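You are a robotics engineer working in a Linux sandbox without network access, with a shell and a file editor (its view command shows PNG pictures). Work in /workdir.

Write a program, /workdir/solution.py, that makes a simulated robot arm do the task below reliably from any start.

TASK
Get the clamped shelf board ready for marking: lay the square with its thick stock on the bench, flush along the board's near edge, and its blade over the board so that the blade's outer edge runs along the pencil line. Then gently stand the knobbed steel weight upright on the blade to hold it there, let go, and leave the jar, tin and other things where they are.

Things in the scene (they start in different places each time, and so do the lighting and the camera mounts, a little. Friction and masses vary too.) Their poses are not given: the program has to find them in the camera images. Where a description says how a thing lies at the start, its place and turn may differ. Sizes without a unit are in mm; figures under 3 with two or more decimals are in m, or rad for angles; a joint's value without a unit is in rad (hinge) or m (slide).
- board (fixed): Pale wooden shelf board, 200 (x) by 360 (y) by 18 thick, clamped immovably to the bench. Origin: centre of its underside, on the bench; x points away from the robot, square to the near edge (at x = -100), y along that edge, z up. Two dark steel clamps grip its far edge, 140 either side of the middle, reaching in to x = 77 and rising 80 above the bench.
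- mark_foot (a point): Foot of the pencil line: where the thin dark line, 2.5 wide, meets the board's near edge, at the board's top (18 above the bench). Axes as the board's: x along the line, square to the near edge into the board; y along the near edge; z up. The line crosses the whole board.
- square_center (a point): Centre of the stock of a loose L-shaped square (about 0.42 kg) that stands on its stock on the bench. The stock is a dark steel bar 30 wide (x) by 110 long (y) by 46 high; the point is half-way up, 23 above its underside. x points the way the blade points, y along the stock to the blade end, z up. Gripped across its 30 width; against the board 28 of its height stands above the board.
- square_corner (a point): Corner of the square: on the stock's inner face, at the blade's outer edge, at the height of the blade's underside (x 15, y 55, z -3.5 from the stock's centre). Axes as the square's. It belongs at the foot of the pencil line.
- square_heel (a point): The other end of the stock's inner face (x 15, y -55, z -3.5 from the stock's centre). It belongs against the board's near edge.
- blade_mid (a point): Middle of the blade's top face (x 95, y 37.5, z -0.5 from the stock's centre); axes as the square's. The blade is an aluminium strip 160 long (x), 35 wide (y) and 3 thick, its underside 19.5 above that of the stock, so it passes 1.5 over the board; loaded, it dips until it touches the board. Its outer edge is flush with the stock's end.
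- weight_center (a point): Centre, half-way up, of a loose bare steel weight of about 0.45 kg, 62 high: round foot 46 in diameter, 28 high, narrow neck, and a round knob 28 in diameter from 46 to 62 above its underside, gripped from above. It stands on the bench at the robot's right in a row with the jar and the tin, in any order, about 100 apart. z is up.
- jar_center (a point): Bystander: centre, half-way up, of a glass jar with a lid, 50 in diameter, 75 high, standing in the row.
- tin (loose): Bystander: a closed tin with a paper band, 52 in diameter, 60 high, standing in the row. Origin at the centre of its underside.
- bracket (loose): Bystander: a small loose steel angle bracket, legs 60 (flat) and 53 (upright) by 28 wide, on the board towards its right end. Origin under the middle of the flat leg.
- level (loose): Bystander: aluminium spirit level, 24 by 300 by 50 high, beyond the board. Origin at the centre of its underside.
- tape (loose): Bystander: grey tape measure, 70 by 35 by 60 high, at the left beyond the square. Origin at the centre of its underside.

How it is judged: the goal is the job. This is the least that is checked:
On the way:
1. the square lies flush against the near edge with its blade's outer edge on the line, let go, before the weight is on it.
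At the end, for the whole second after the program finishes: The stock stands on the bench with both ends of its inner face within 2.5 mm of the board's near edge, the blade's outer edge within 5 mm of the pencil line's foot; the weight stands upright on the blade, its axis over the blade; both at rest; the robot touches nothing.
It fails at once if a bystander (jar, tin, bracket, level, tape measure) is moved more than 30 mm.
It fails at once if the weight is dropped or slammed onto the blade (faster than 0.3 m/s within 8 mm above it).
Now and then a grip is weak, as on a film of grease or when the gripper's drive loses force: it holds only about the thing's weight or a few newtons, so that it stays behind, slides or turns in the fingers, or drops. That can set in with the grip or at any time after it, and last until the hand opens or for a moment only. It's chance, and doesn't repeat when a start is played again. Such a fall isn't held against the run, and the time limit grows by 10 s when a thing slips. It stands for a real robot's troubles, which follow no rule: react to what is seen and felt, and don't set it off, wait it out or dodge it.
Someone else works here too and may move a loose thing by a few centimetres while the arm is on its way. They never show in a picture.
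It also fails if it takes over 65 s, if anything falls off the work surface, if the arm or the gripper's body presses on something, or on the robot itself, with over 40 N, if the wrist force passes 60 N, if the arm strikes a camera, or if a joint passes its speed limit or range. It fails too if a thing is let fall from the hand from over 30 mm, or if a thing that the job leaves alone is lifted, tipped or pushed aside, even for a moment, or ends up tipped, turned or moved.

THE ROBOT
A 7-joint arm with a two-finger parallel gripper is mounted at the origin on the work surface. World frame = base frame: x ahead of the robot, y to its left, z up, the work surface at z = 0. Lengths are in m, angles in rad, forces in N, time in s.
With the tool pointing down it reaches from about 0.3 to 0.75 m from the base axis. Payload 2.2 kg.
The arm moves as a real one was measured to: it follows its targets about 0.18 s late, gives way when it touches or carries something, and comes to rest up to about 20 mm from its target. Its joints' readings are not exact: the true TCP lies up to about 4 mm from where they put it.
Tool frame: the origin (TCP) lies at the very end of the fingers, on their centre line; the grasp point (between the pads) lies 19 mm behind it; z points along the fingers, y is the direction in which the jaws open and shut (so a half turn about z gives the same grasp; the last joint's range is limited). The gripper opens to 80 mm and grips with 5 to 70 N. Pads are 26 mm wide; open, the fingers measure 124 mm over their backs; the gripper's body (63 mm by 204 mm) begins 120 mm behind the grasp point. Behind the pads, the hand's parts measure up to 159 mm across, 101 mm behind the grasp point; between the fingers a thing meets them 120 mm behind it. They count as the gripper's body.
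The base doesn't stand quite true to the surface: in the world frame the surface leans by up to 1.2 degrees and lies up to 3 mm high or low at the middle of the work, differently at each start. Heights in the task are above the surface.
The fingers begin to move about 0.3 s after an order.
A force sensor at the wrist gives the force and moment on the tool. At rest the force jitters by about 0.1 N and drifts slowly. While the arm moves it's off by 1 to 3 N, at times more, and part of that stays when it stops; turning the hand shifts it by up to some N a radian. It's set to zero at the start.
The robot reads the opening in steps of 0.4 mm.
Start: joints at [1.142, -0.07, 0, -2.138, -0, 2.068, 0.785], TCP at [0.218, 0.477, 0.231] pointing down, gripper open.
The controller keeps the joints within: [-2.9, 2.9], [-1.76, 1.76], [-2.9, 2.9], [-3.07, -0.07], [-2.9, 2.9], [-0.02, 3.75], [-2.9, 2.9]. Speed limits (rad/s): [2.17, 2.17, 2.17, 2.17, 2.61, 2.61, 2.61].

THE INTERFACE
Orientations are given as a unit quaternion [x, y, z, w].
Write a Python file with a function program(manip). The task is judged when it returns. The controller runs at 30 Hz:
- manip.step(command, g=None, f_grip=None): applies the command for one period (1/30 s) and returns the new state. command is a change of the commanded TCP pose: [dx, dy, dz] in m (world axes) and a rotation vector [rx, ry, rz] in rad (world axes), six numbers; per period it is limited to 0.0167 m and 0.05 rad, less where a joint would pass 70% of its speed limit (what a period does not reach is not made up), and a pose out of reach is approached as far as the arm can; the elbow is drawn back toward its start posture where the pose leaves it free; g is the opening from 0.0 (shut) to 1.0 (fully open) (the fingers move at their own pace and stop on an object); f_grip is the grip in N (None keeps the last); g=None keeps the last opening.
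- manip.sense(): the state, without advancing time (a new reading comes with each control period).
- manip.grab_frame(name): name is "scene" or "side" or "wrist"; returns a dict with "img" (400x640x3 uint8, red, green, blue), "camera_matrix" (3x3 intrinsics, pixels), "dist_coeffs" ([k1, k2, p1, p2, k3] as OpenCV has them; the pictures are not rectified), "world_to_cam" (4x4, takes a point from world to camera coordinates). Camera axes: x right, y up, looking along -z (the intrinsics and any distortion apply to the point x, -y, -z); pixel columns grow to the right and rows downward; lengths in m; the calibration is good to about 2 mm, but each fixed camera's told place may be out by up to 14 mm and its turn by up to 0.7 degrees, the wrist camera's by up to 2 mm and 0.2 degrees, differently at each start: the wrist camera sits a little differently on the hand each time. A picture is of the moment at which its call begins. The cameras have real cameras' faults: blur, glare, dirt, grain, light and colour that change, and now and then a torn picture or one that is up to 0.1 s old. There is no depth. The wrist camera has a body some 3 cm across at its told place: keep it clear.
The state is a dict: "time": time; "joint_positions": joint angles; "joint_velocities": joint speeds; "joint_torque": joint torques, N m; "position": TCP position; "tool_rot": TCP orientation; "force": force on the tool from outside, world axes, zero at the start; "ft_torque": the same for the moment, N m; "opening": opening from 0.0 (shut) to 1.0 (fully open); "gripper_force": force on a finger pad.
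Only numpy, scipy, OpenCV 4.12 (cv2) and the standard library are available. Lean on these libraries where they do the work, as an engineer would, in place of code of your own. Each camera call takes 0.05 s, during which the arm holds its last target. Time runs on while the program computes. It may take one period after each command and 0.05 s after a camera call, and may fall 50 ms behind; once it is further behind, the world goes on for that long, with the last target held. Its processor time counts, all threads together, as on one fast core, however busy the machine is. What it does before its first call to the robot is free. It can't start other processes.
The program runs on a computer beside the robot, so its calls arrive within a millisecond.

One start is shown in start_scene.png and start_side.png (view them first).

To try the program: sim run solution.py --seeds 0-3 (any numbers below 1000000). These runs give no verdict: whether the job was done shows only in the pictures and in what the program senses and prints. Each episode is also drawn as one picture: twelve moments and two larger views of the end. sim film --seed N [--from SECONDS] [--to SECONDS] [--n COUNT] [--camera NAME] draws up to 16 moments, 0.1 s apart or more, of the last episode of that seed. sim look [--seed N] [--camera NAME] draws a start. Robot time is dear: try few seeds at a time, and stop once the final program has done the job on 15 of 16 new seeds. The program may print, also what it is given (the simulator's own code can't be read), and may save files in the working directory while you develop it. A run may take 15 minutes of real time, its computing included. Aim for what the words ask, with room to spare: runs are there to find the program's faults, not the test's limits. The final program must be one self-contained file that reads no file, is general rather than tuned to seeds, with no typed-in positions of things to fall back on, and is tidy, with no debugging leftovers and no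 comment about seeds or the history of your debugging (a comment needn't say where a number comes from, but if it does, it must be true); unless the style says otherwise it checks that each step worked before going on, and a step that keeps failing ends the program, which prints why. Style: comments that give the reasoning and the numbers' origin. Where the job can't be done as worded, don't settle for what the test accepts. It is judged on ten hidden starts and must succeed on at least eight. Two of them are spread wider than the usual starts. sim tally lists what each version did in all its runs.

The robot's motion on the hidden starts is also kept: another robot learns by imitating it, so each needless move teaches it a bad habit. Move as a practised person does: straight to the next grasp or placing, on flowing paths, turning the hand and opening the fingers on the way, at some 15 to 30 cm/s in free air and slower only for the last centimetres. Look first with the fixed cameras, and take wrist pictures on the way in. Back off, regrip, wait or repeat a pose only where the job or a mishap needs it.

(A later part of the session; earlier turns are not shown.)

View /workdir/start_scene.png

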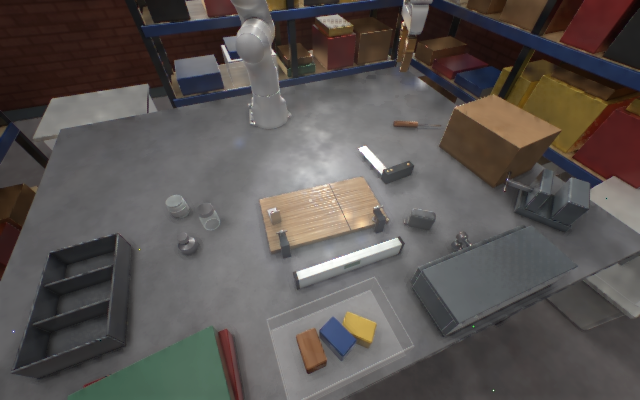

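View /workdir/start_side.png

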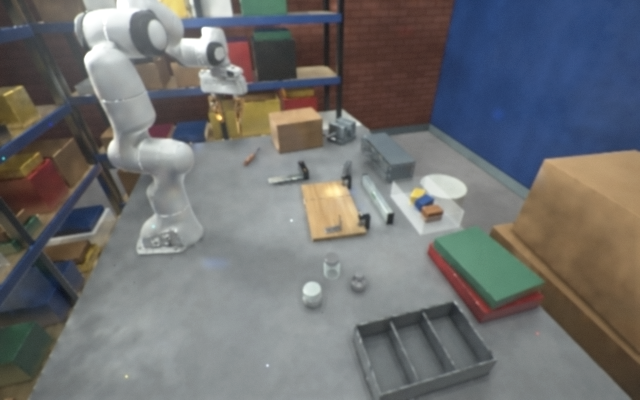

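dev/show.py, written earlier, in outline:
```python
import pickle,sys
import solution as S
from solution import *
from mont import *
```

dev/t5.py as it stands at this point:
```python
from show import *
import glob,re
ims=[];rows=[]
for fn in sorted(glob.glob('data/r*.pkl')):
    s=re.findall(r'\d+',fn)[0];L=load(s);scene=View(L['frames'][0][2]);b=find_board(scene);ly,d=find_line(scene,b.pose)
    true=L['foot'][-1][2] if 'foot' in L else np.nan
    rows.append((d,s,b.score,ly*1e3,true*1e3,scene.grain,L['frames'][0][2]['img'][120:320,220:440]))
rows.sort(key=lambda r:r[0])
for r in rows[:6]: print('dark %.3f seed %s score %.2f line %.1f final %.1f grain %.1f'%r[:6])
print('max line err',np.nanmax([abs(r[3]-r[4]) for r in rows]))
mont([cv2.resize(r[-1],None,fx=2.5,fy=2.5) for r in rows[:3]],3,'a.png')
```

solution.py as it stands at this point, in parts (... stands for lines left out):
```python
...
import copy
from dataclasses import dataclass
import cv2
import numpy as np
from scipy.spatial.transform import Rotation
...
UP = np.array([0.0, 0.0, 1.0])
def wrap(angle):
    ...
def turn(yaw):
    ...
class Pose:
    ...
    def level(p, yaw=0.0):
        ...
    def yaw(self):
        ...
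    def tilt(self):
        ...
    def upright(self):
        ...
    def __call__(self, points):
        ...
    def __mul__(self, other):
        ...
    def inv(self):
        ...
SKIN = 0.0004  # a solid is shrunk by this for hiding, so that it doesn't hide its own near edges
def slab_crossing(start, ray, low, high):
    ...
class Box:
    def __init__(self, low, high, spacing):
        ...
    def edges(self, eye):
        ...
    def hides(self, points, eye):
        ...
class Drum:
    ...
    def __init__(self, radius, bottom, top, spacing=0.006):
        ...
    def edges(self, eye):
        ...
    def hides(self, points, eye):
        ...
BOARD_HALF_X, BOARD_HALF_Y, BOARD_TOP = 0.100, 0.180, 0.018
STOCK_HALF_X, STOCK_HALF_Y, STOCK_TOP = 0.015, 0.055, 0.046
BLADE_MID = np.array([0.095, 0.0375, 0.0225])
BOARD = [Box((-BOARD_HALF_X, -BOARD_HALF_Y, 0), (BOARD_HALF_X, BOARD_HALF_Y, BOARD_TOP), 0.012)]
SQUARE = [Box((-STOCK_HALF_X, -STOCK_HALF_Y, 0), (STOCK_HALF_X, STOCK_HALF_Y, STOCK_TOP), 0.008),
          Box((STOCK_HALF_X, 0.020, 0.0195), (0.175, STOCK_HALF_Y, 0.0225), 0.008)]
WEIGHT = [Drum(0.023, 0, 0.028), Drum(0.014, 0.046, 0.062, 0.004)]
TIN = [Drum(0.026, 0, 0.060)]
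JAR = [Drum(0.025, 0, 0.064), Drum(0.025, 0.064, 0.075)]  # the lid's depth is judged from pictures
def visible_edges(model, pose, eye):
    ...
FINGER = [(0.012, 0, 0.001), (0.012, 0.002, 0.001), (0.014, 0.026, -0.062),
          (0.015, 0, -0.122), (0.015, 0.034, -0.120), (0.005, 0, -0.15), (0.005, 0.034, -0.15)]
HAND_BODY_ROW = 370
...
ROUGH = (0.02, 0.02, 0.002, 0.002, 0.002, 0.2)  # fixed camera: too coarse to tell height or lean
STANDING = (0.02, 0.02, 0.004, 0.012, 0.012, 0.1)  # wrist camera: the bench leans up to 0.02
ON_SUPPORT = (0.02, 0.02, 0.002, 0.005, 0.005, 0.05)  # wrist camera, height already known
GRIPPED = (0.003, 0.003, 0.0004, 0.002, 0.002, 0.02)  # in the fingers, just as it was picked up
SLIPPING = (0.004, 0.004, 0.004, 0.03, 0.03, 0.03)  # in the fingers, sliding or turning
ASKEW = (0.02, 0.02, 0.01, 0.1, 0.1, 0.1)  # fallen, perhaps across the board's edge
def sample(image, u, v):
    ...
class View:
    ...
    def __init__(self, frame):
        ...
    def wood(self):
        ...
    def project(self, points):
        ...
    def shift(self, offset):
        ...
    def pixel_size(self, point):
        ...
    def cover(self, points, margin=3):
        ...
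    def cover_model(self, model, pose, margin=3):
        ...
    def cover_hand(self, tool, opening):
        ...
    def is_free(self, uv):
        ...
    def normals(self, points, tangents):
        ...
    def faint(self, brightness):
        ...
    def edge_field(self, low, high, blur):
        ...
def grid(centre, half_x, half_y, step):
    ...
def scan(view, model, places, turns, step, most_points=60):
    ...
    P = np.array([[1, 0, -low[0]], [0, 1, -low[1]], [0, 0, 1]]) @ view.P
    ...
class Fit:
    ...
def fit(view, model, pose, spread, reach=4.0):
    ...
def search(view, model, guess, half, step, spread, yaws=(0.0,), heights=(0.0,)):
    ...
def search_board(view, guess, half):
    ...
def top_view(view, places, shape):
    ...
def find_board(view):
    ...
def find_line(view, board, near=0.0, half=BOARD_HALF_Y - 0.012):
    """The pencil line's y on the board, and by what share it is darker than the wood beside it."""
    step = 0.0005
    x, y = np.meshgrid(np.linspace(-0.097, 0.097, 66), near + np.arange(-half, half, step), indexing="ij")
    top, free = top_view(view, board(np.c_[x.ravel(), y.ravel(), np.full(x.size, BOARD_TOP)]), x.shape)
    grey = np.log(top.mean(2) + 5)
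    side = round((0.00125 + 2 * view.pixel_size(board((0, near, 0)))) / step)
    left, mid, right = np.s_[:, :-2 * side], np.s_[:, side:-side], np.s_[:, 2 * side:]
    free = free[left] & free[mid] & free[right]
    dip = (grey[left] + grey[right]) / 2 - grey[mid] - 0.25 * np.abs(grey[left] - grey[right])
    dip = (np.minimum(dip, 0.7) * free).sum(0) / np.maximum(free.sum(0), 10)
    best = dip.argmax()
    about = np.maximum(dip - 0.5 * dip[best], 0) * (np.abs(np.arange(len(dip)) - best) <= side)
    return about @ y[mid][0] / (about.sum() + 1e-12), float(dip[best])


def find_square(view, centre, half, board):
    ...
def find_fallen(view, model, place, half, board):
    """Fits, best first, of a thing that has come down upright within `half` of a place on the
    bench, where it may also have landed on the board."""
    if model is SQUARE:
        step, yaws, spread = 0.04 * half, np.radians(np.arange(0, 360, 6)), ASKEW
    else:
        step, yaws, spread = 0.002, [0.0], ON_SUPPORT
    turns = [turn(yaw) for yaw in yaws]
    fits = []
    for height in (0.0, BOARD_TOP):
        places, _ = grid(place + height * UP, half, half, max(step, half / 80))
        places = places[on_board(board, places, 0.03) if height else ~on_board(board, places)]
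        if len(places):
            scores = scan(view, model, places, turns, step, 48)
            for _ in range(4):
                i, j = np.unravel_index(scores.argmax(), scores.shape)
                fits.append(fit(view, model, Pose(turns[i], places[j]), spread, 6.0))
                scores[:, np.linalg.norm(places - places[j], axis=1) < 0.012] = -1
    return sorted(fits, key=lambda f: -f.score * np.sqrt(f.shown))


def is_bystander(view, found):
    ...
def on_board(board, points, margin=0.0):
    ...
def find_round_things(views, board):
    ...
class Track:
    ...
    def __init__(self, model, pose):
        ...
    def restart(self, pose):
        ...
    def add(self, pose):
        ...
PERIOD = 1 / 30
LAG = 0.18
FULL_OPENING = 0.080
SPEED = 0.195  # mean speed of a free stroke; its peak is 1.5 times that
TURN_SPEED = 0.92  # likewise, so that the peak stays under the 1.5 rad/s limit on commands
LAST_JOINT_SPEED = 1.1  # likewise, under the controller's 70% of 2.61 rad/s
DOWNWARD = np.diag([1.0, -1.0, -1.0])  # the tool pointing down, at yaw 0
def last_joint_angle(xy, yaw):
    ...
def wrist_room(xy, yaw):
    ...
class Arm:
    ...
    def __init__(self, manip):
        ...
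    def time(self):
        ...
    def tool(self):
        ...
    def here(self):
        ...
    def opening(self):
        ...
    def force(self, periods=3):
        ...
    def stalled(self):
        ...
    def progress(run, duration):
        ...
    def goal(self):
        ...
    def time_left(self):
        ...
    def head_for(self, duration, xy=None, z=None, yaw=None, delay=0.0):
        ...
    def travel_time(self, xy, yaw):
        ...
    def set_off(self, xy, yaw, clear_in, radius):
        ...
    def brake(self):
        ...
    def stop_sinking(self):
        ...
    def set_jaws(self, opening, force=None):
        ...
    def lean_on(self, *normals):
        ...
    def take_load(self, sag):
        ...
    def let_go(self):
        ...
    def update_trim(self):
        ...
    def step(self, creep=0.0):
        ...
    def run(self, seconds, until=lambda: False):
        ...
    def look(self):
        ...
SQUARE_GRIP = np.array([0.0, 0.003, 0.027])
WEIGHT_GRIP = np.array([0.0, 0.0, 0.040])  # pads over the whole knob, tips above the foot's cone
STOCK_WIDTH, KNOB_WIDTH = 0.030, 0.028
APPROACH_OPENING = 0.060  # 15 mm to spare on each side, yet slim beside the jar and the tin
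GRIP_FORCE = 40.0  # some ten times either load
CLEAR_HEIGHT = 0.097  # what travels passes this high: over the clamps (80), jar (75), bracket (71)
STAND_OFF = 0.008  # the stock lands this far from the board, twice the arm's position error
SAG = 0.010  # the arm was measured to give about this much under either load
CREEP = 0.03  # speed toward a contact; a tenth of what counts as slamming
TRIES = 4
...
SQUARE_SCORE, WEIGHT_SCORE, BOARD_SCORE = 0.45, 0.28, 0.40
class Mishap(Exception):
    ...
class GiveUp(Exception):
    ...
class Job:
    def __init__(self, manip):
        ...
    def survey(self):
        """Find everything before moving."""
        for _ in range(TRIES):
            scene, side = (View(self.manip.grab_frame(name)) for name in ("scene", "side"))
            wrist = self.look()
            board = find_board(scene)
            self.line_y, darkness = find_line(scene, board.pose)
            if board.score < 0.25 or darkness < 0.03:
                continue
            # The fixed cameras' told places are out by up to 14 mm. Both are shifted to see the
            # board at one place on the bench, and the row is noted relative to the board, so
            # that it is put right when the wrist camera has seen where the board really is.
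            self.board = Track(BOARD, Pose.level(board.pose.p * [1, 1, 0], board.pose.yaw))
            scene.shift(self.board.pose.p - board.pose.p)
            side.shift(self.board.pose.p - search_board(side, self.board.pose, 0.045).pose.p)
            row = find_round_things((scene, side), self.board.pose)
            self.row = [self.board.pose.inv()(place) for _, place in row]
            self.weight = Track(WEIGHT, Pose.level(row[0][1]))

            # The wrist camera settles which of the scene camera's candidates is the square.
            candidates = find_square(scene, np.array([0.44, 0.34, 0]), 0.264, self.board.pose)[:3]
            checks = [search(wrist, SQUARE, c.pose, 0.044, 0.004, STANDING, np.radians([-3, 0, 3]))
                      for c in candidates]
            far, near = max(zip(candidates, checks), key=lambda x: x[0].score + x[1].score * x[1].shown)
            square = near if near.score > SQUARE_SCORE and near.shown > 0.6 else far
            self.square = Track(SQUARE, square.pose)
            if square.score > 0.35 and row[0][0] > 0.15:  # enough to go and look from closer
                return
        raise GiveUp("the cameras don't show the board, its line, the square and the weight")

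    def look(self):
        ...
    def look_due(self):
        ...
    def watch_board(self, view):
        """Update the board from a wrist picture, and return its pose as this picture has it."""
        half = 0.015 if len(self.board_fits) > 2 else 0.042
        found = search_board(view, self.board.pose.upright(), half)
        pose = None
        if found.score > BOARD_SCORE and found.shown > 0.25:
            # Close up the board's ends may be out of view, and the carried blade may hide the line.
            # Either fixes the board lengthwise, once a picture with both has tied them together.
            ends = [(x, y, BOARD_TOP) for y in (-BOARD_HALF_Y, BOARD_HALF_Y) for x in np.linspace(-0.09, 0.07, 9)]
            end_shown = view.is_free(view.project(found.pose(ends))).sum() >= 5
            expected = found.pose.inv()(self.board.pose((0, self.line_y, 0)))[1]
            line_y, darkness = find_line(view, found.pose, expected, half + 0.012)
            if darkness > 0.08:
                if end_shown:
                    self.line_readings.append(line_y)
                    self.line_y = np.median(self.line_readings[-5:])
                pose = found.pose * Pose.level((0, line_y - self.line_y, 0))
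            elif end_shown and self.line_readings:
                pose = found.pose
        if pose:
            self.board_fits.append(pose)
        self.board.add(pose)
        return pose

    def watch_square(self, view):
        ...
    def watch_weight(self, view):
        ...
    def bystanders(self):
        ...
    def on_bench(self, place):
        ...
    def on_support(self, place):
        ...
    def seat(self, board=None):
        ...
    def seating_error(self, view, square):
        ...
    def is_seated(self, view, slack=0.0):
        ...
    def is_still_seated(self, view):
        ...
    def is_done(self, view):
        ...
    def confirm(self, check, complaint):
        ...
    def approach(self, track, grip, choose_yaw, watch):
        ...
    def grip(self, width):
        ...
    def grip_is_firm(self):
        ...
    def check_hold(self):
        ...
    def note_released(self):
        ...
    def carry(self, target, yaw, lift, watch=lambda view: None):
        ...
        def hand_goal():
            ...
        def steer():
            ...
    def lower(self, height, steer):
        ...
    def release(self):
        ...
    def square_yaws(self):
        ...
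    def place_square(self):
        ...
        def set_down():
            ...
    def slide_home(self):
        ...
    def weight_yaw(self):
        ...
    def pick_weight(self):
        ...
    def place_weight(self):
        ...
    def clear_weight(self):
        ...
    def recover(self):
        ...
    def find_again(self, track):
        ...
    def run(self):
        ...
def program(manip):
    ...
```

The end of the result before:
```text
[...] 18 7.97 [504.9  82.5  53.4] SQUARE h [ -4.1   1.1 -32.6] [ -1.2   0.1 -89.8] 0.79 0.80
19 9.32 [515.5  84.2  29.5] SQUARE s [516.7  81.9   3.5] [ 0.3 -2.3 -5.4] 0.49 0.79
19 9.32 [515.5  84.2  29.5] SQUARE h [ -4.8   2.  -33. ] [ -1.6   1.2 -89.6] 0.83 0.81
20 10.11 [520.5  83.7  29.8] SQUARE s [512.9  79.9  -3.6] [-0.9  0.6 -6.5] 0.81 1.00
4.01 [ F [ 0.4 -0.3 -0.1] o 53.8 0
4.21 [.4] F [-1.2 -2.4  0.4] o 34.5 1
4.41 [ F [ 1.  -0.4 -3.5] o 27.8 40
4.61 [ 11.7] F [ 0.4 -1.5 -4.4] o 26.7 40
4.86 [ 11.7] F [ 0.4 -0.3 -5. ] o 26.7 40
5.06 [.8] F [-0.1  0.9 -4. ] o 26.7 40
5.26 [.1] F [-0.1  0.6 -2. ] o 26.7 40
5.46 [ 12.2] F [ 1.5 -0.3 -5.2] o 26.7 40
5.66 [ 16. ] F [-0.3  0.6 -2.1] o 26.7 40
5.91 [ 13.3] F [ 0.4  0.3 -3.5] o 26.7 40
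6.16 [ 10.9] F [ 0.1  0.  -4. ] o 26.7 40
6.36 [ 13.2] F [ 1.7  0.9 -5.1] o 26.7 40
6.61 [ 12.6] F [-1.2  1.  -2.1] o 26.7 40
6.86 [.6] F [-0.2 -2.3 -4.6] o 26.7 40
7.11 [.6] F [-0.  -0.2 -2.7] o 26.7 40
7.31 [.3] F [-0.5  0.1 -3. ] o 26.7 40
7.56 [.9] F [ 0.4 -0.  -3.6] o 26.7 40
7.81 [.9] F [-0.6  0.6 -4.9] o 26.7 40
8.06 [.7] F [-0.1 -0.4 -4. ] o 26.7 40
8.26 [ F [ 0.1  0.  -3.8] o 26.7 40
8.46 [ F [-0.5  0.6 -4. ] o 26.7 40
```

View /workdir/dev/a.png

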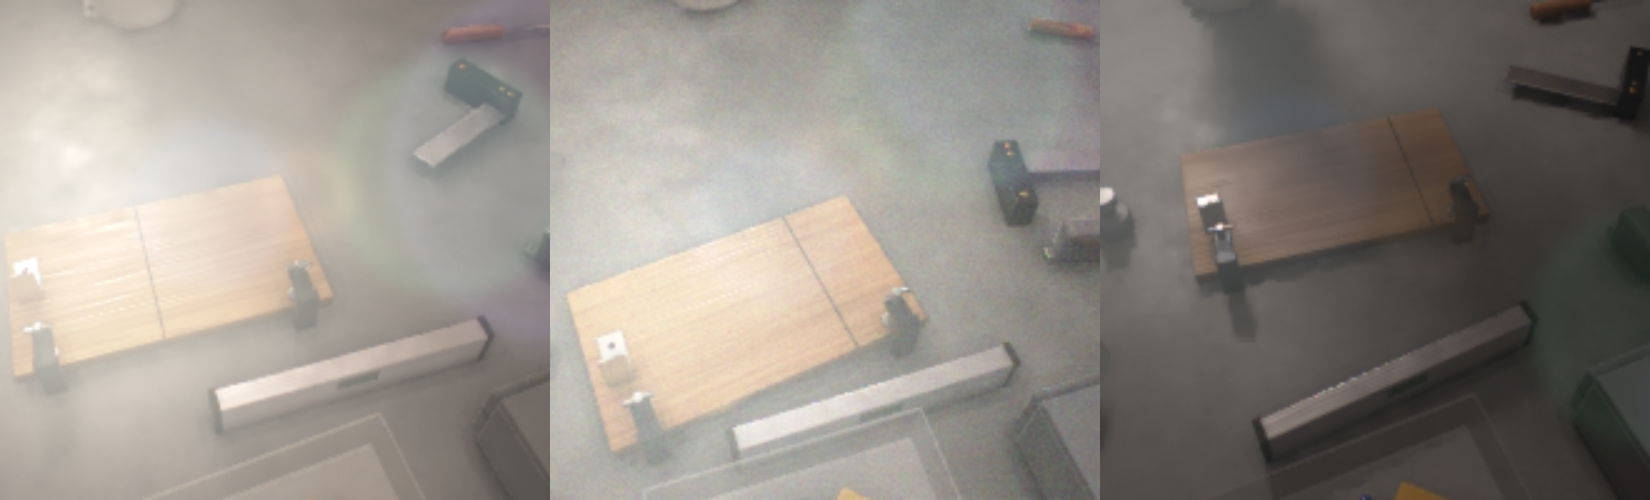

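```bash
cd /workdir/dev; python3 - <<'E'
def rep(s,a,b):
    assert a in s,a
    return s.replace(a,b)
s=open('p1_vision.py').read()
s=rep(s,"    dip = (np.minimum(dip, 0.7) * free).sum(0) / np.maximum(free.sum(0), 10)\n",'''    # The median along the line ignores clamps, bracket and dirt, which don't cross the whole board.
    dip = np.ma.median(np.ma.array(dip, mask=~free), axis=0).filled(0) * (free.sum(0) >= 6)
''')
s=rep(s,"        step, yaws, spread = 0.002, [0.0], ON_SUPPORT","        step, yaws, spread = 0.0025, [0.0], ON_SUPPORT").replace("max(step, half / 80)","step")
s=rep(s,"x, y = np.meshgrid(np.linspace(-0.097, 0.097, 66), near + np.arange(-half, half, step), indexing=\"ij\")","x, y = np.meshgrid(np.linspace(-0.097, 0.097, 66), near + np.arange(-half, half, step),\n                       indexing=\"ij\")")
open('p1_vision.py','w').write(s)
E
cat p1_vision.py p2_motion.py p3_task.py > ../solution.py
cat > t6.py <<'E'
from show import *
import glob,re
np.set_printoptions(precision=3)
sc=[];wr=[]
for fn in sorted(glob.glob('data/r*.pkl')):
    s=re.findall(r'\d+',fn)[0];L=load(s);v=View(L['frames'][0][2]);b=find_board(v).pose;ly,d=find_line(v,b)
    v.cover(b([(x,ly+y,.018) for x in(-.1,.1) for y in(-.008,.008)]),1);sc.append((d,find_line(v,b)[1],abs(ly-L['foot'][-1][2]) if 'foot' in L else 0))
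    if 'foot' not in L: continue
    for i,nm,tag,R,p,score,sh in L['fits']:
        if nm=='BOARD' and i>2 and score>.42 and sh>.25:
            n,st,f=L['frames'][i];v=View(f);v.cover_hand(Pose(Rotation.from_quat(st['tool_rot']).as_matrix(),np.array(st['position'])),st['opening']*.08)
            for j,n2,t2,R2,p2,*_ in L['fits']:
                if j==i and n2 in('SQUARE','WEIGHT'): v.cover_model(getattr(S,n2),Pose(R2,p2),2)
            y,d=find_line(v,Pose(R,p),ly,.04);v.cover(Pose(R,p)([(x,y+k,.018) for x in(-.1,.1) for k in(-.004,.004)]),1)
            wr.append((d,find_line(v,Pose(R,p),ly,.04)[1]))
sc,wr=np.array(sc),np.array(wr)
print('scene true',np.sort(sc[:,0])[:5],'false',np.sort(sc[:,1])[-5:],'ratio',np.sort(sc[:,0]/(sc[:,1]+1e-6))[:3],'err',sc[:,2].max())
bins=[-1,.02,.04,.06,.08,.12,.2,.4,9]
print(bins,'\nwrist best',np.histogram(wr[:,0],bins)[0],'runner-up',np.histogram(wr[:,1],bins)[0])
E
python3 t6.py
```

```text
scene true [0.033 0.056 0.06  0.078 0.084] false [0.031 0.035 0.039 0.039 0.043] ratio [2.829 2.979 3.506] err 0.0018825986260694455
[-1, 0.02, 0.04, 0.06, 0.08, 0.12, 0.2, 0.4, 9] 
wrist best [ 54   1   3   9   1  11 158 290] runner-up [524   3   0   0   0   0   0   0]
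```

```bash
cd /workdir/dev; sed -i "s/            wr.append((d,/            if .02<d<.13: print(s,i,'d %.3f  off %.1f mm'%(d,(y-L['foot'][-1][2])*1e3))\n            wr.append((d,/" t6.py; python3 t6.py | head -20
```

```text
26 26 d 0.122  off -0.8 mm
28 11 d 0.071  off -0.6 mm
28 12 d 0.072  off -0.4 mm
28 13 d 0.077  off 0.0 mm
28 14 d 0.079  off 0.4 mm
28 15 d 0.064  off 0.2 mm
28 16 d 0.051  off -0.1 mm
28 17 d 0.048  off -0.5 mm
28 32 d 0.073  off -0.2 mm
28 33 d 0.078  off -0.1 mm
28 34 d 0.073  off -0.3 mm
29 13 d 0.033  off 10.7 mm
40 18 d 0.055  off 0.3 mm
44 14 d 0.066  off 2.0 mm
45 11 d 0.115  off -0.5 mm
scene true [0.033 0.056 0.06  0.078 0.084] false [0.031 0.035 0.039 0.039 0.043] ratio [2.829 2.979 3.506] err 0.0018825986260694455
[-1, 0.02, 0.04, 0.06, 0.08, 0.12, 0.2, 0.4, 9] 
wrist best [ 54   1   3   9   1  11 158 290] runner-up [524   3   0   0   0   0   0   0]
```

```bash
cd /workdir/dev; python3 - <<'E'
def rep(s,a,b):
    assert a in s,a
    return s.replace(a,b)
s=open('p3_task.py').read()
s=rep(s,"if board.score < 0.25 or darkness < 0.03:","if board.score < 0.15 or darkness < 0.015:  # half of the least seen, under glare")
s=rep(s,"if darkness > 0.08:","if darkness > 0.045:  # grain and shadows were seen to reach 0.035")
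open('p3_task.py','w').write(s)
E
cat p1_vision.py p2_motion.py p3_task.py > ../solution.py; cd ..; sed -n '/    def watch_board/,/    def approach/p' solution.py; sim run solution.py --seeds 100-115 | sed -E 's/peaks \(.*limit\)//' | grep -v printed
```

```text
    def watch_board(self, view):
        """Update the board from a wrist picture, and return its pose as this picture has it."""
        half = 0.015 if len(self.board_fits) > 2 else 0.042
        found = search_board(view, self.board.pose.upright(), half)
        pose = None
        if found.score > BOARD_SCORE and found.shown > 0.25:
            # Close up the board's ends may be out of view, and the carried blade may hide the line.
            # Either fixes the board lengthwise, once a picture with both has tied them together.
            ends = [(x, y, BOARD_TOP) for y in (-BOARD_HALF_Y, BOARD_HALF_Y) for x in np.linspace(-0.09, 0.07, 9)]
            end_shown = view.is_free(view.project(found.pose(ends))).sum() >= 5
            expected = found.pose.inv()(self.board.pose((0, self.line_y, 0)))[1]
            line_y, darkness = find_line(view, found.pose, expected, half + 0.012)
            if darkness > 0.045:  # grain and shadows were seen to reach 0.035
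                if end_shown:
                    self.line_readings.append(line_y)
                    self.line_y = np.median(self.line_readings[-5:])
                pose = found.pose * Pose.level((0, line_y - self.line_y, 0))
            elif end_shown and self.line_readings:
                pose = found.pose
        if pose:
            self.board_fits.append(pose)
        self.board.add(pose)
        return pose

    def watch_square(self, view):
        """Loose things are sought widely in every picture, since someone may have moved them."""
        guess = self.square.pose if self.square.pose.tilt > 0.05 else self.square.pose.upright()
        found = search(view, SQUARE, guess, 0.064, 0.004, STANDING, np.radians(np.arange(-28, 29, 4)))
        pose = found.pose if found.score > SQUARE_SCORE and found.shown > 0.4 else None
        self.square.add(pose)
        return pose

    def watch_weight(self, view):
        for place in self.bystanders():
            view.cover_model(TIN, Pose.level(place), 1)
        # The weight is too small to tell its own distance well, so that comes from its support.
        found = search(view, WEIGHT, Pose.level(self.on_support(self.weight.pose.p)), 0.066, 0.002, ON_SUPPORT)
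        seen = found.score > WEIGHT_SCORE and found.shown > 0.5 and not is_bystander(view, found)
        self.weight.add(found.pose if seen else None)
        return found.pose if seen else None

    def bystanders(self):
        return [self.on_bench(self.board.pose(place)) for place in self.row[1:]]

    def on_bench(self, place):
        """The point of the leaning bench under a place, by the planes of the board's fits."""
        heights = [b.p[2] - b.R[:2, 2] @ (place - b.p)[:2] / b.R[2, 2] for b in self.board_fits]
        return np.r_[place[:2], np.median(heights) if heights else 0.0]

    def on_support(self, place):
        """The point of bench, board or blade that the weight would stand on at a place."""
        height = BOARD_TOP if on_board(self.board.pose, place) else 0.0
        x, y, _ = self.square.pose.inv()(place) - BLADE_MID
        if height and abs(x) < 0.08 and abs(y) < 0.0175:
            height = BLADE_MID[2] - 0.001  # loaded, the blade dips
        return self.on_bench(place) + height * UP

    def seat(self, board=None):
        """The square's pose when its corner is at the line's foot and its stock is flush."""
        offset = (-BOARD_HALF_X - STOCK_HALF_X, self.line_y - STOCK_HALF_Y, 0)
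        return (board or self.board.pose) * Pose.level(offset)

    def seating_error(self, view, square):
        """Gaps from corner and heel to the board's edge, and the blade's offset from the line.
        Square and board come from the same picture, so the camera's own errors cancel. The offset
        is read near the blade's tip, where the line comes out from under it."""
        board = self.watch_board(view)
        if board is None:
            return None
        marks = np.array([(STOCK_HALF_X, STOCK_HALF_Y, BOARD_TOP), (STOCK_HALF_X, -STOCK_HALF_Y, BOARD_TOP),
                          (0.15, STOCK_HALF_Y, BLADE_MID[2])])
        to_seat = self.seat(board).inv()
        seen, eye = to_seat(square(marks)), to_seat(view.eye)
        if np.abs(seen - marks)[:, 2].max() < 0.008:
            # It stands on the bench, so the board gives its distance better than its own size does.
            seen = eye + (seen - eye) * (marks[:, 2:] - eye[2]) / (seen[:, 2:] - eye[2])
        corner, heel, tip = seen - marks
        return np.array([-corner[0], -heel[0], tip[1]])

    def is_seated(self, view, slack=0.0):
        """Whether a picture shows the let-go square in its place; None if it can't tell."""
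        square = self.watch_square(view)
        if square is None:
            return None
        view.cover_model(SQUARE, square, 2)
        error = self.seating_error(view, square)
        if error is None:
            return None
        # A little inside the task's 2.5 and 5 mm. A gap far below zero means it is up on the board.
        gaps, along = error[:2], abs(error[2])
        seated = bool(gaps.min() > -0.004 - slack and gaps.max() < 0.0022 + slack and along < 0.0035 + slack)
        self.doubts = 0 if seated else self.doubts + 1
        if self.doubts >= 3:  # one bad picture is not believed
            self.seated, self.doubts = False, 0
            raise Mishap("the square is not flush and on the line")
        return seated

    def is_still_seated(self, view):
        """Seen from higher up or half hidden, the same square reads up to 1.5 mm differently."""
        return self.is_seated(view, 0.0015)

    def is_done(self, view):
        weight = self.watch_weight(view)
        if weight is None:
            return None
        view.cover_model(WEIGHT, weight)
        seated = self.is_still_seated(view)
        x, y, _ = self.square.pose.inv()(weight.p) - BLADE_MID
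        return seated and abs(x) < 0.06 and abs(y) < 0.012  # the blade's half sizes: 80 and 17.5

    def confirm(self, check, complaint):
        """Draw the hand up, and check the result on the way."""
        arm = self.arm
        arm.head_for(0.55, z=max(self.on_bench(arm.here[:3])[2] + CLEAR_HEIGHT, arm.here[2] + 0.06))
        for _ in range(6):
            arm.run(0.2)
            if check(self.look()):
                return
        raise Mishap(complaint)

    # ---- picking up

    def approach(self, track, grip, choose_yaw, watch):
seed 100: ran (20.92 s, 0.28 s of it while the program computed)
  : {'wrist_N': 9.92, 'joint_speed': 0.62}
    Done: the square is on the line and the weight stands on its blade.
seed 101: ran (20.77 s, 1.06 s of it while the program computed)
  : {'wrist_N': 12.8, 'joint_speed': 0.59}
    Done: the square is on the line and the weight stands on its blade.
seed 102: ran (20.7 s, 0.42 s of it while the program computed)
  : {'wrist_N': 11.97, 'joint_speed': 0.65}; upsets: ['square was moved 26 mm at 1.7 s']
    Done: the square is on the line and the weight stands on its blade.
seed 103: ran (21.77 s, 0.65 s of it while the program computed)
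  : {'wrist_N': 11.33, 'joint_speed': 0.43}; upsets: ['square was moved 18 mm at 1.4 s']
    Done: the square is on the line and the weight stands on its blade.
seed 104: ran (21.02 s, 0.58 s of it while the program computed)
  : {'wrist_N': 8.84, 'joint_speed': 0.28}
    Done: the square is on the line and the weight stands on its blade.
seed 105: ran (21.49 s, 0.66 s of it while the program computed)
  : {'wrist_N': 11.33, 'joint_speed': 0.3}; upsets: ['square was moved 29 mm at 1.8 s']
    Done: the square is on the line and the weight stands on its blade.
seed 106: ran (19.82 s, 0.47 s of it while the program computed)
  : {'wrist_N': 9.66, 'joint_speed': 0.61}
    Done: the square is on the line and the weight stands on its blade.
seed 107: ran (19.74 s, 0.46 s of it while the program computed)
  : {'wrist_N': 9.64, 'joint_speed': 0.5}
    Done: the square is on the line and the weight stands on its blade.
seed 108: ran (20.85 s, 0.23 s of it while the program computed)
  : {'wrist_N': 12.96, 'joint_speed': 0.61}; upsets: ['square was moved 27 mm at 1.3 s']
    Done: the square is on the line and the weight stands on its blade.
seed 109: ran (20.54 s, 0.38 s of it while the program computed)
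  : {'wrist_N': 8.39, 'joint_speed': 0.45}
    Done: the square is on the line and the weight stands on its blade.
seed 110: ran (20.53 s, 0.28 s of it while the program computed)
  : {'wrist_N': 11.36, 'joint_speed': 0.6}
    Done: the square is on the line and the weight stands on its blade.
seed 111: ran (20.87 s, 0.52 s of it while the program computed)
  : {'wrist_N': 10.19, 'joint_speed': 0.39}
    Done: the square is on the line and the weight stands on its blade.
seed 112: ran (21.69 s, 1.09 s of it while the program computed)
  : {'wrist_N': 9.57, 'joint_speed': 0.6}
    Done: the square is on the line and the weight stands on its blade.
seed 113: ran (21.36 s, 0.71 s of it while the program computed)
  : {'wrist_N': 8.8, 'joint_speed': 0.5}
    Done: the square is on the line and the weight stands on its blade.
seed 114: ran (21.37 s, 0.49 s of it while the program computed)
  : {'wrist_N': 12.46, 'joint_speed': 0.58}
    Done: the square is on the line and the weight stands on its blade.
seed 115: ran (19.74 s, 0.41 s of it while the program computed)
  : {'wrist_N': 11.56, 'joint_speed': 0.62}
    Done: the square is on the line and the weight stands on its blade.
seed 100 drawn, picture: /workdir/pics/film_93_100.png
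seed 101 drawn, picture: /workdir/pics/film_93_101.png
seed 102 drawn, picture: /workdir/pics/film_93_102.png
seed 103 drawn, picture: /workdir/pics/film_93_103.png
seed 104 drawn, picture: /workdir/pics/film_93_104.png
seed 105 drawn, picture: /workdir/pics/film_93_105.png
seed 106 drawn, picture: /workdir/pics/film_93_106.png
seed 107 drawn, picture: /workdir/pics/film_93_107.png
seed 108 drawn, picture: /workdir/pics/film_93_108.png
seed 109 drawn, picture: /workdir/pics/film_93_109.png
seed 110 drawn, picture: /workdir/pics/film_93_110.png
seed 111 drawn, picture: /workdir/pics/film_93_111.png
seed 112 drawn, picture: /workdir/pics/film_93_112.png
seed 113 drawn, picture: /workdir/pics/film_93_113.png
seed 114 drawn, picture: /workdir/pics/film_93_114.png
seed 115 drawn, picture: /workdir/pics/film_93_115.png
16 run
```

```bash
cd /workdir; python3 - <<'E'
import subprocess,cv2,numpy as np,re
def film(s,cam,a,b,n):
    o=subprocess.run(f'sim film --seed {s} --from {a} --to {b} --n {n} --camera {cam}',shell=True,capture_output=True,text=True)
    m=re.search(r'/\S+png',o.stdout)
    if not m: print(o.stdout,o.stderr)
    return cv2.imread(m.group(0))
T=[20.92,20.77,20.7,21.77,21.02,21.49,19.82,19.74,20.85,20.54,20.53,20.87,21.69,21.36,21.37,19.74]
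W=[film(100+i,'wrist',t-.3,t-.1,1) for i,t in enumerate(T)]
print(W[0].shape)
W=[cv2.resize(w[:,:w.shape[0]*4//3] if w.shape[1]>2*w.shape[0] else w,(500,375),interpolation=cv2.INTER_CUBIC) for w in W]
cv2.imwrite('dev/a.png',np.vstack([np.hstack(W[i:i+4]) for i in range(0,16,4)]))
E
sim tally | tail -n 8
cd dev; cat > t7.py <<'E'
from show import *
ims=[]
for s in (22,24,26,29,31,33,35,37,38,39,40,41,42,43,44,45):
    L=load(s);a,b=[cv2.GaussianBlur(L['frames'][i][2]['img'].astype(np.float32).mean(2),(0,0),.7) for i in (0,-2)]
    a,b=[np.clip(128+260*(x/cv2.GaussianBlur(x,(0,0),12)-1),0,255) for x in (a,b)]
    ims.append(cv2.resize(np.dstack([a,b,b]).astype(np.uint8)[150:310,130:480],None,fx=1.4,fy=1.4))
mont(ims,4,'b.png')
E
python3 t7.py
```

View /workdir/dev/a.png

View /workdir/dev/b.png

View /workdir/pics/film_93_108.png

```text
(450, 1200, 3)
version 12, dev/logged.py: 16 runs, on seeds 22-37; peak wrist force 17 N, highest fall 0 mm, largest shift of a thing to be left alone 0 mm
version 13, dev/probe2.py: 1 runs, on seeds 1; peak wrist force 0 N, highest fall 0 mm, largest shift of a thing to be left alone 0 mm
version 14, dev/logged.py: 8 runs, on seeds 27,30,35,38-42; peak wrist force 12 N, highest fall 0 mm, largest shift of a thing to be left alone 0 mm
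version 15, dev/logged.py: 1 runs, on seeds 43; peak wrist force 14 N, highest fall 0 mm, largest shift of a thing to be left alone 0 mm
version 16, dev/logged.py: 1 runs, on seeds 44; peak wrist force 10 N, highest fall 0 mm, largest shift of a thing to be left alone 0 mm
version 17, dev/logged.py: 1 runs, on seeds 18; peak wrist force 9 N, highest fall 42 mm, largest shift of a thing to be left alone 0 mm
version 18, dev/logged.py: 1 runs, on seeds 45; peak wrist force 17 N, highest fall 16 mm, largest shift of a thing to be left alone 0 mm
version 19, solution.py as it stands: 16 runs, on seeds 100-115; peak wrist force 13 N, highest fall 0 mm, largest shift of a thing to be left alone 0 mm
```

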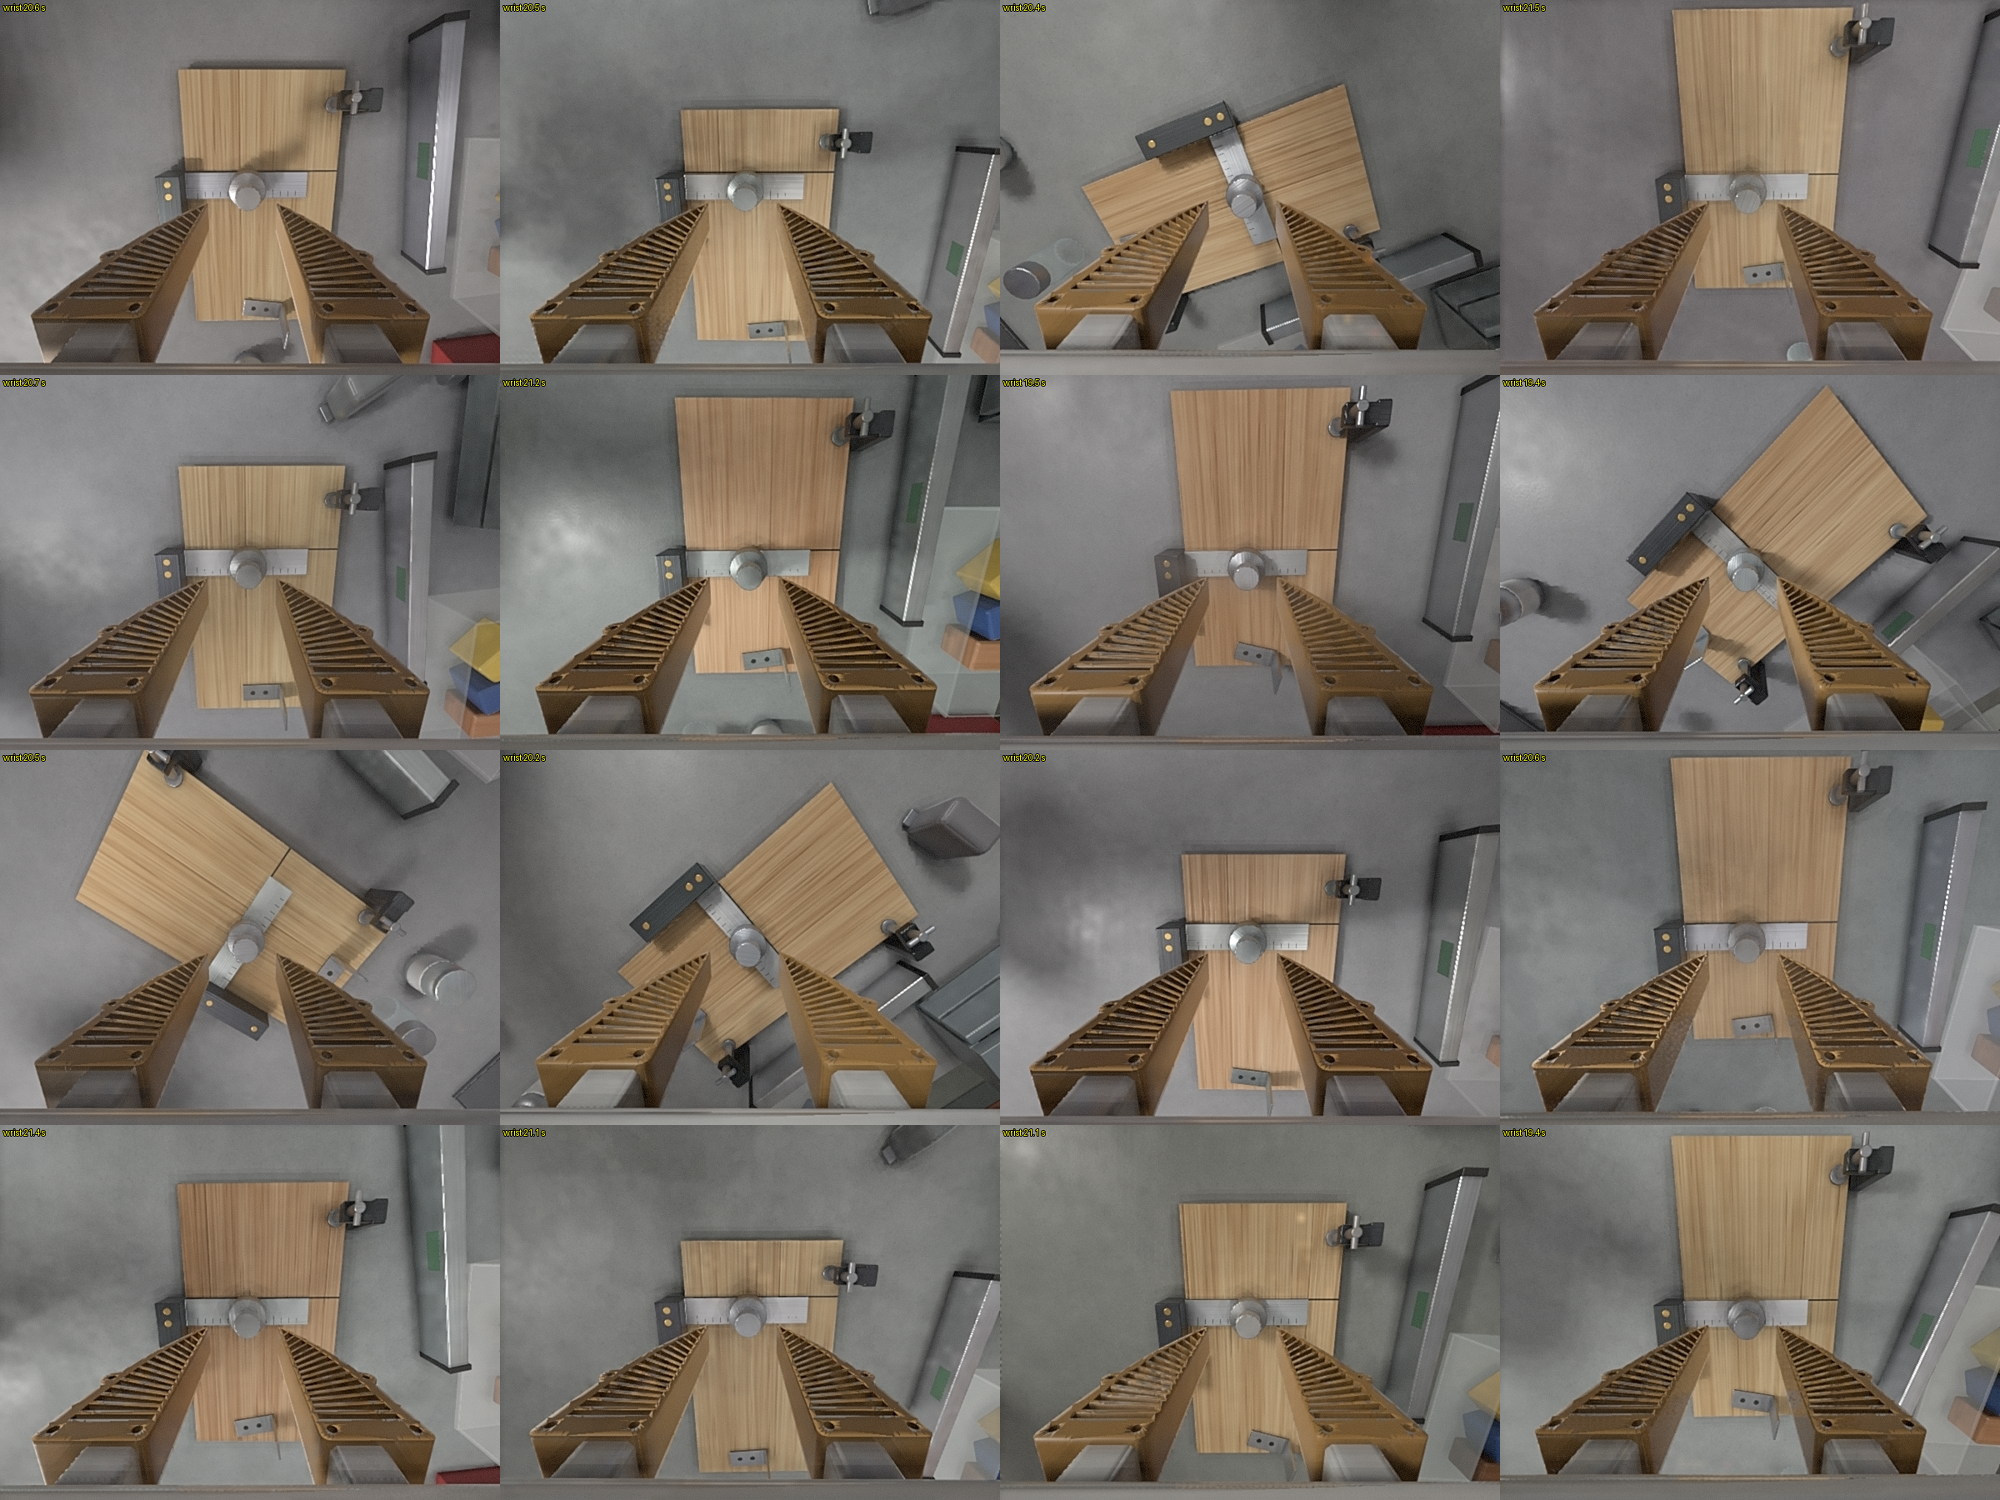

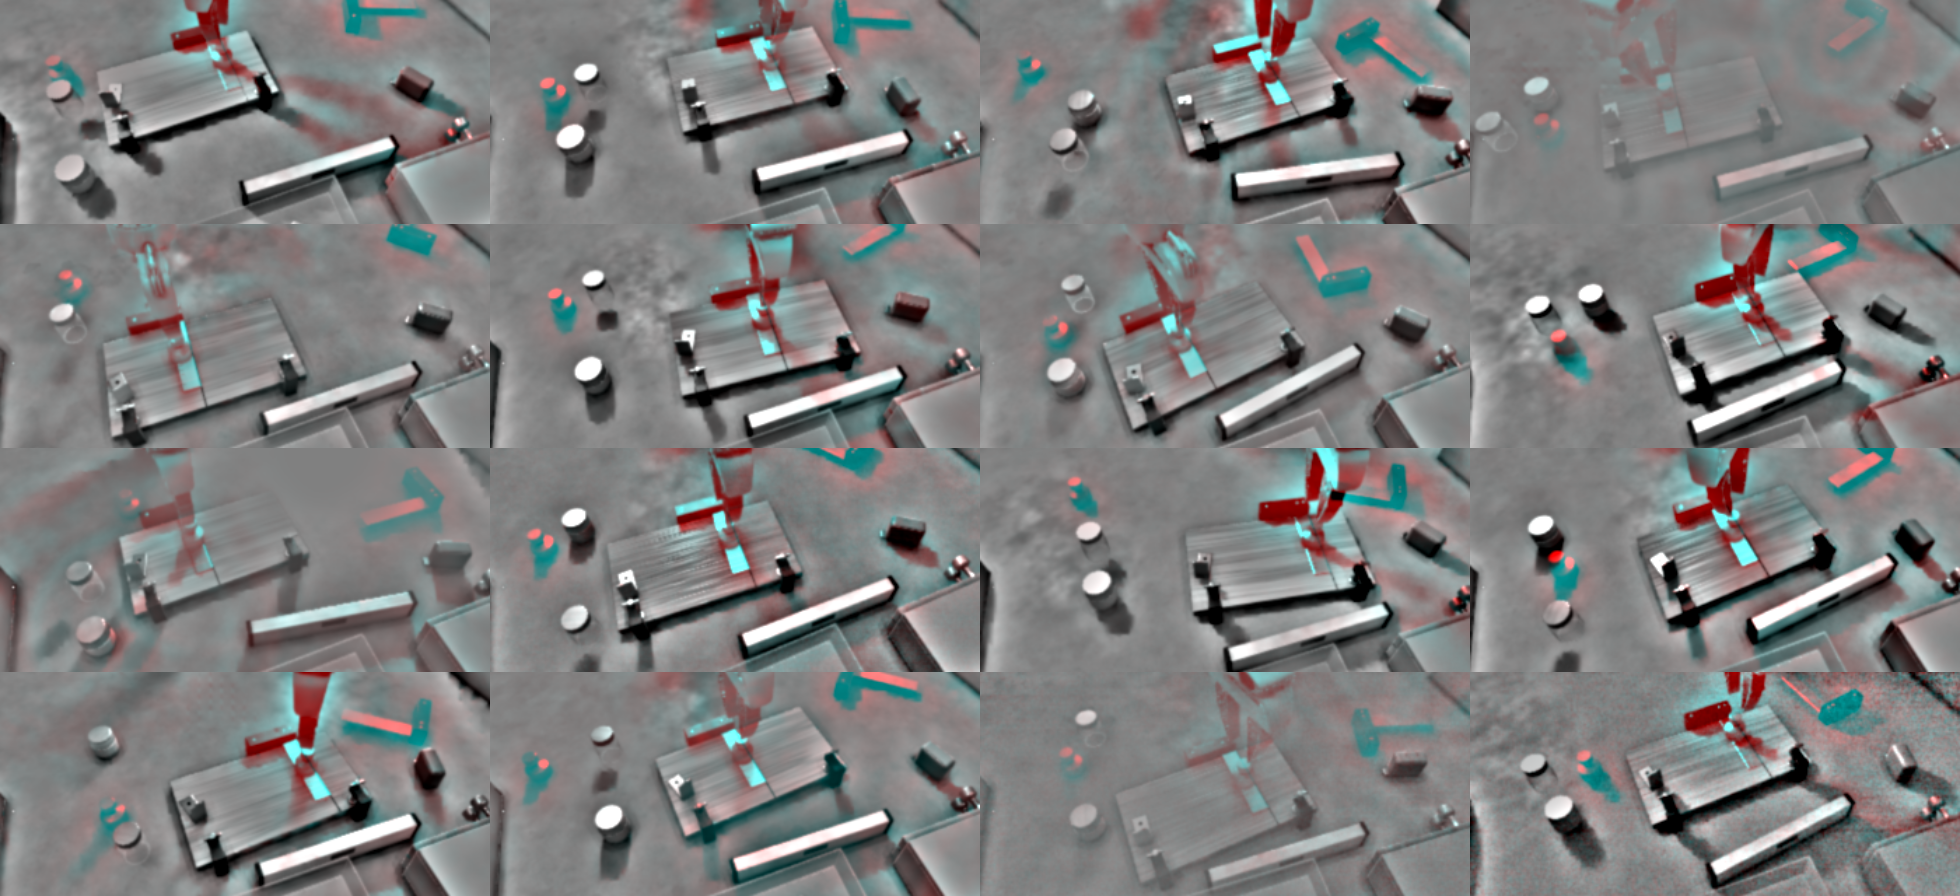

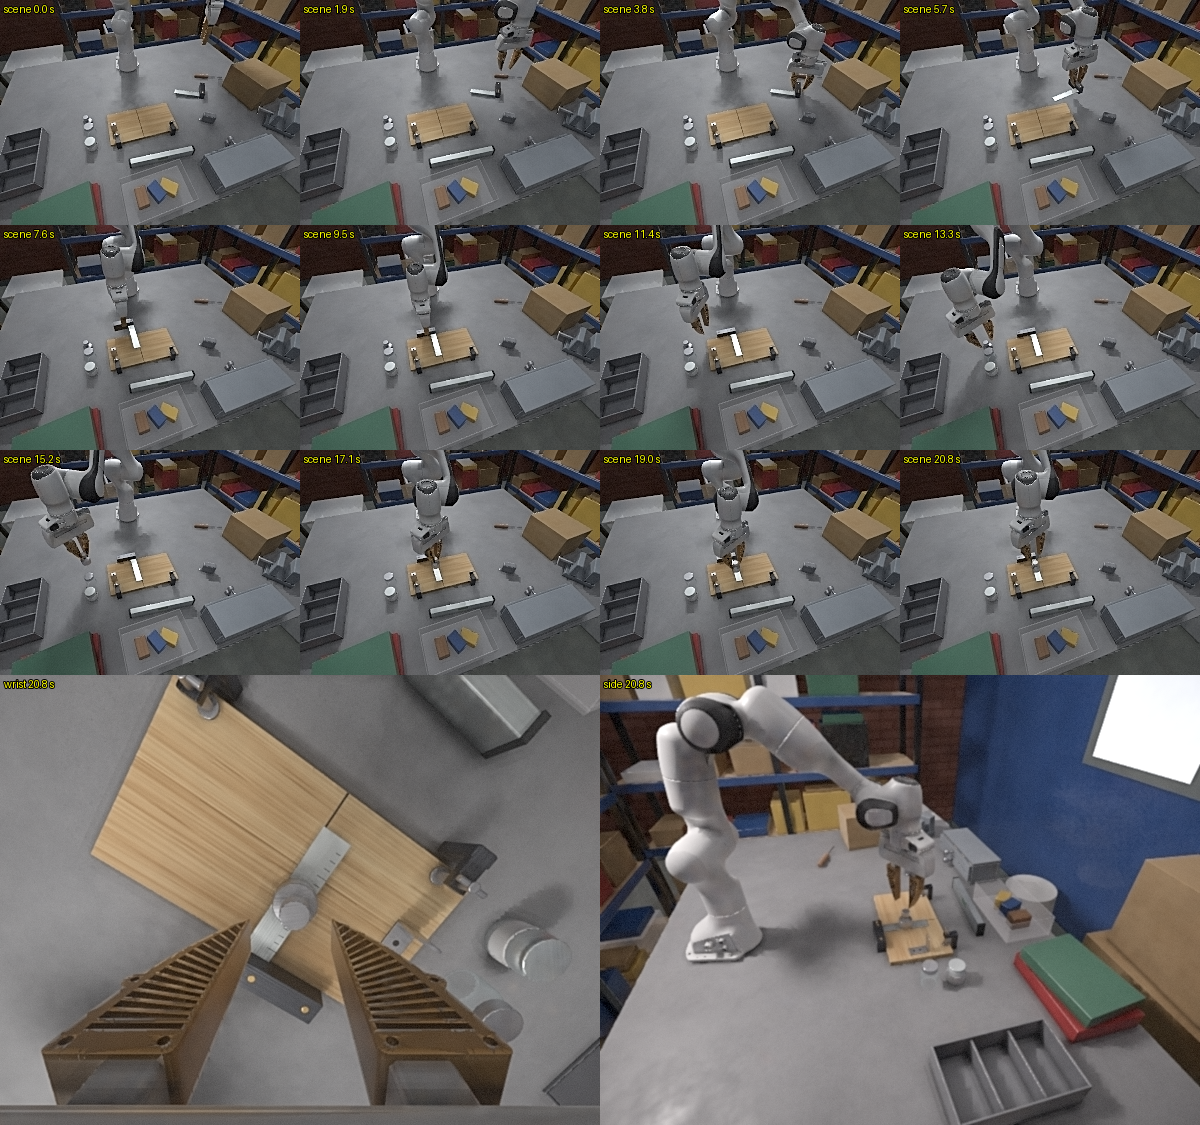

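```bash
cd /workdir; sim tally | cut -c1-190; grep -nE "print\(|seed|open\(|^import|^from" solution.py; python3 - <<'E'
import re
s=open('/workdir/solution.py').read()
print('unused:',[n for n in re.findall(r'def (\w+)',s)+re.findall(r'\b([A-Z_]{3,})\b',s) if len(re.findall(r'\b'+n+r'\b',s))==1])
E
```

```text
versions 1-7: 44 runs
version 8, dev/logged.py: 1 runs, on seeds 18; peak wrist force 10 N, highest fall 13 mm, largest shift of a thing to be left alone 0 mm
version 9, dev/logged.py: 1 runs, on seeds 21; peak wrist force 10 N, highest fall 60 mm, largest shift of a thing to be left alone 0 mm
version 10, dev/logged.py: 1 runs, on seeds 19; peak wrist force 16 N, highest fall 67 mm, largest shift of a thing to be left alone 0 mm
version 11, dev/logged.py: 1 runs, on seeds 20; peak wrist force 12 N, highest fall 39 mm, largest shift of a thing to be left alone 0 mm
version 12, dev/logged.py: 16 runs, on seeds 22-37; peak wrist force 17 N, highest fall 0 mm, largest shift of a thing to be left alone 0 mm
version 13, dev/probe2.py: 1 runs, on seeds 1; peak wrist force 0 N, highest fall 0 mm, largest shift of a thing to be left alone 0 mm
version 14, dev/logged.py: 8 runs, on seeds 27,30,35,38-42; peak wrist force 12 N, highest fall 0 mm, largest shift of a thing to be left alone 0 mm
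version 15, dev/logged.py: 1 runs, on seeds 43; peak wrist force 14 N, highest fall 0 mm, largest shift of a thing to be left alone 0 mm
version 16, dev/logged.py: 1 runs, on seeds 44; peak wrist force 10 N, highest fall 0 mm, largest shift of a thing to be left alone 0 mm
version 17, dev/logged.py: 1 runs, on seeds 18; peak wrist force 9 N, highest fall 42 mm, largest shift of a thing to be left alone 0 mm
version 18, dev/logged.py: 1 runs, on seeds 45; peak wrist force 17 N, highest fall 16 mm, largest shift of a thing to be left alone 0 mm
version 19, solution.py as it stands: 16 runs, on seeds 100-115; peak wrist force 13 N, highest fall 0 mm, largest shift of a thing to be left alone 0 mm
13:import copy
14:from dataclasses import dataclass
16:import cv2
17:import numpy as np
18:from scipy.spatial.transform import Rotation
1226:                print(f"{self.arm.time:.1f} s: {mishap}")
1234:        print("Done: the square is on the line and the weight stands on its blade.")
1236:        print(f"Stopped: {reason}.")
unused: ['__call__', '__mul__', 'INTER_LINEAR', 'TM_CCORR']
```

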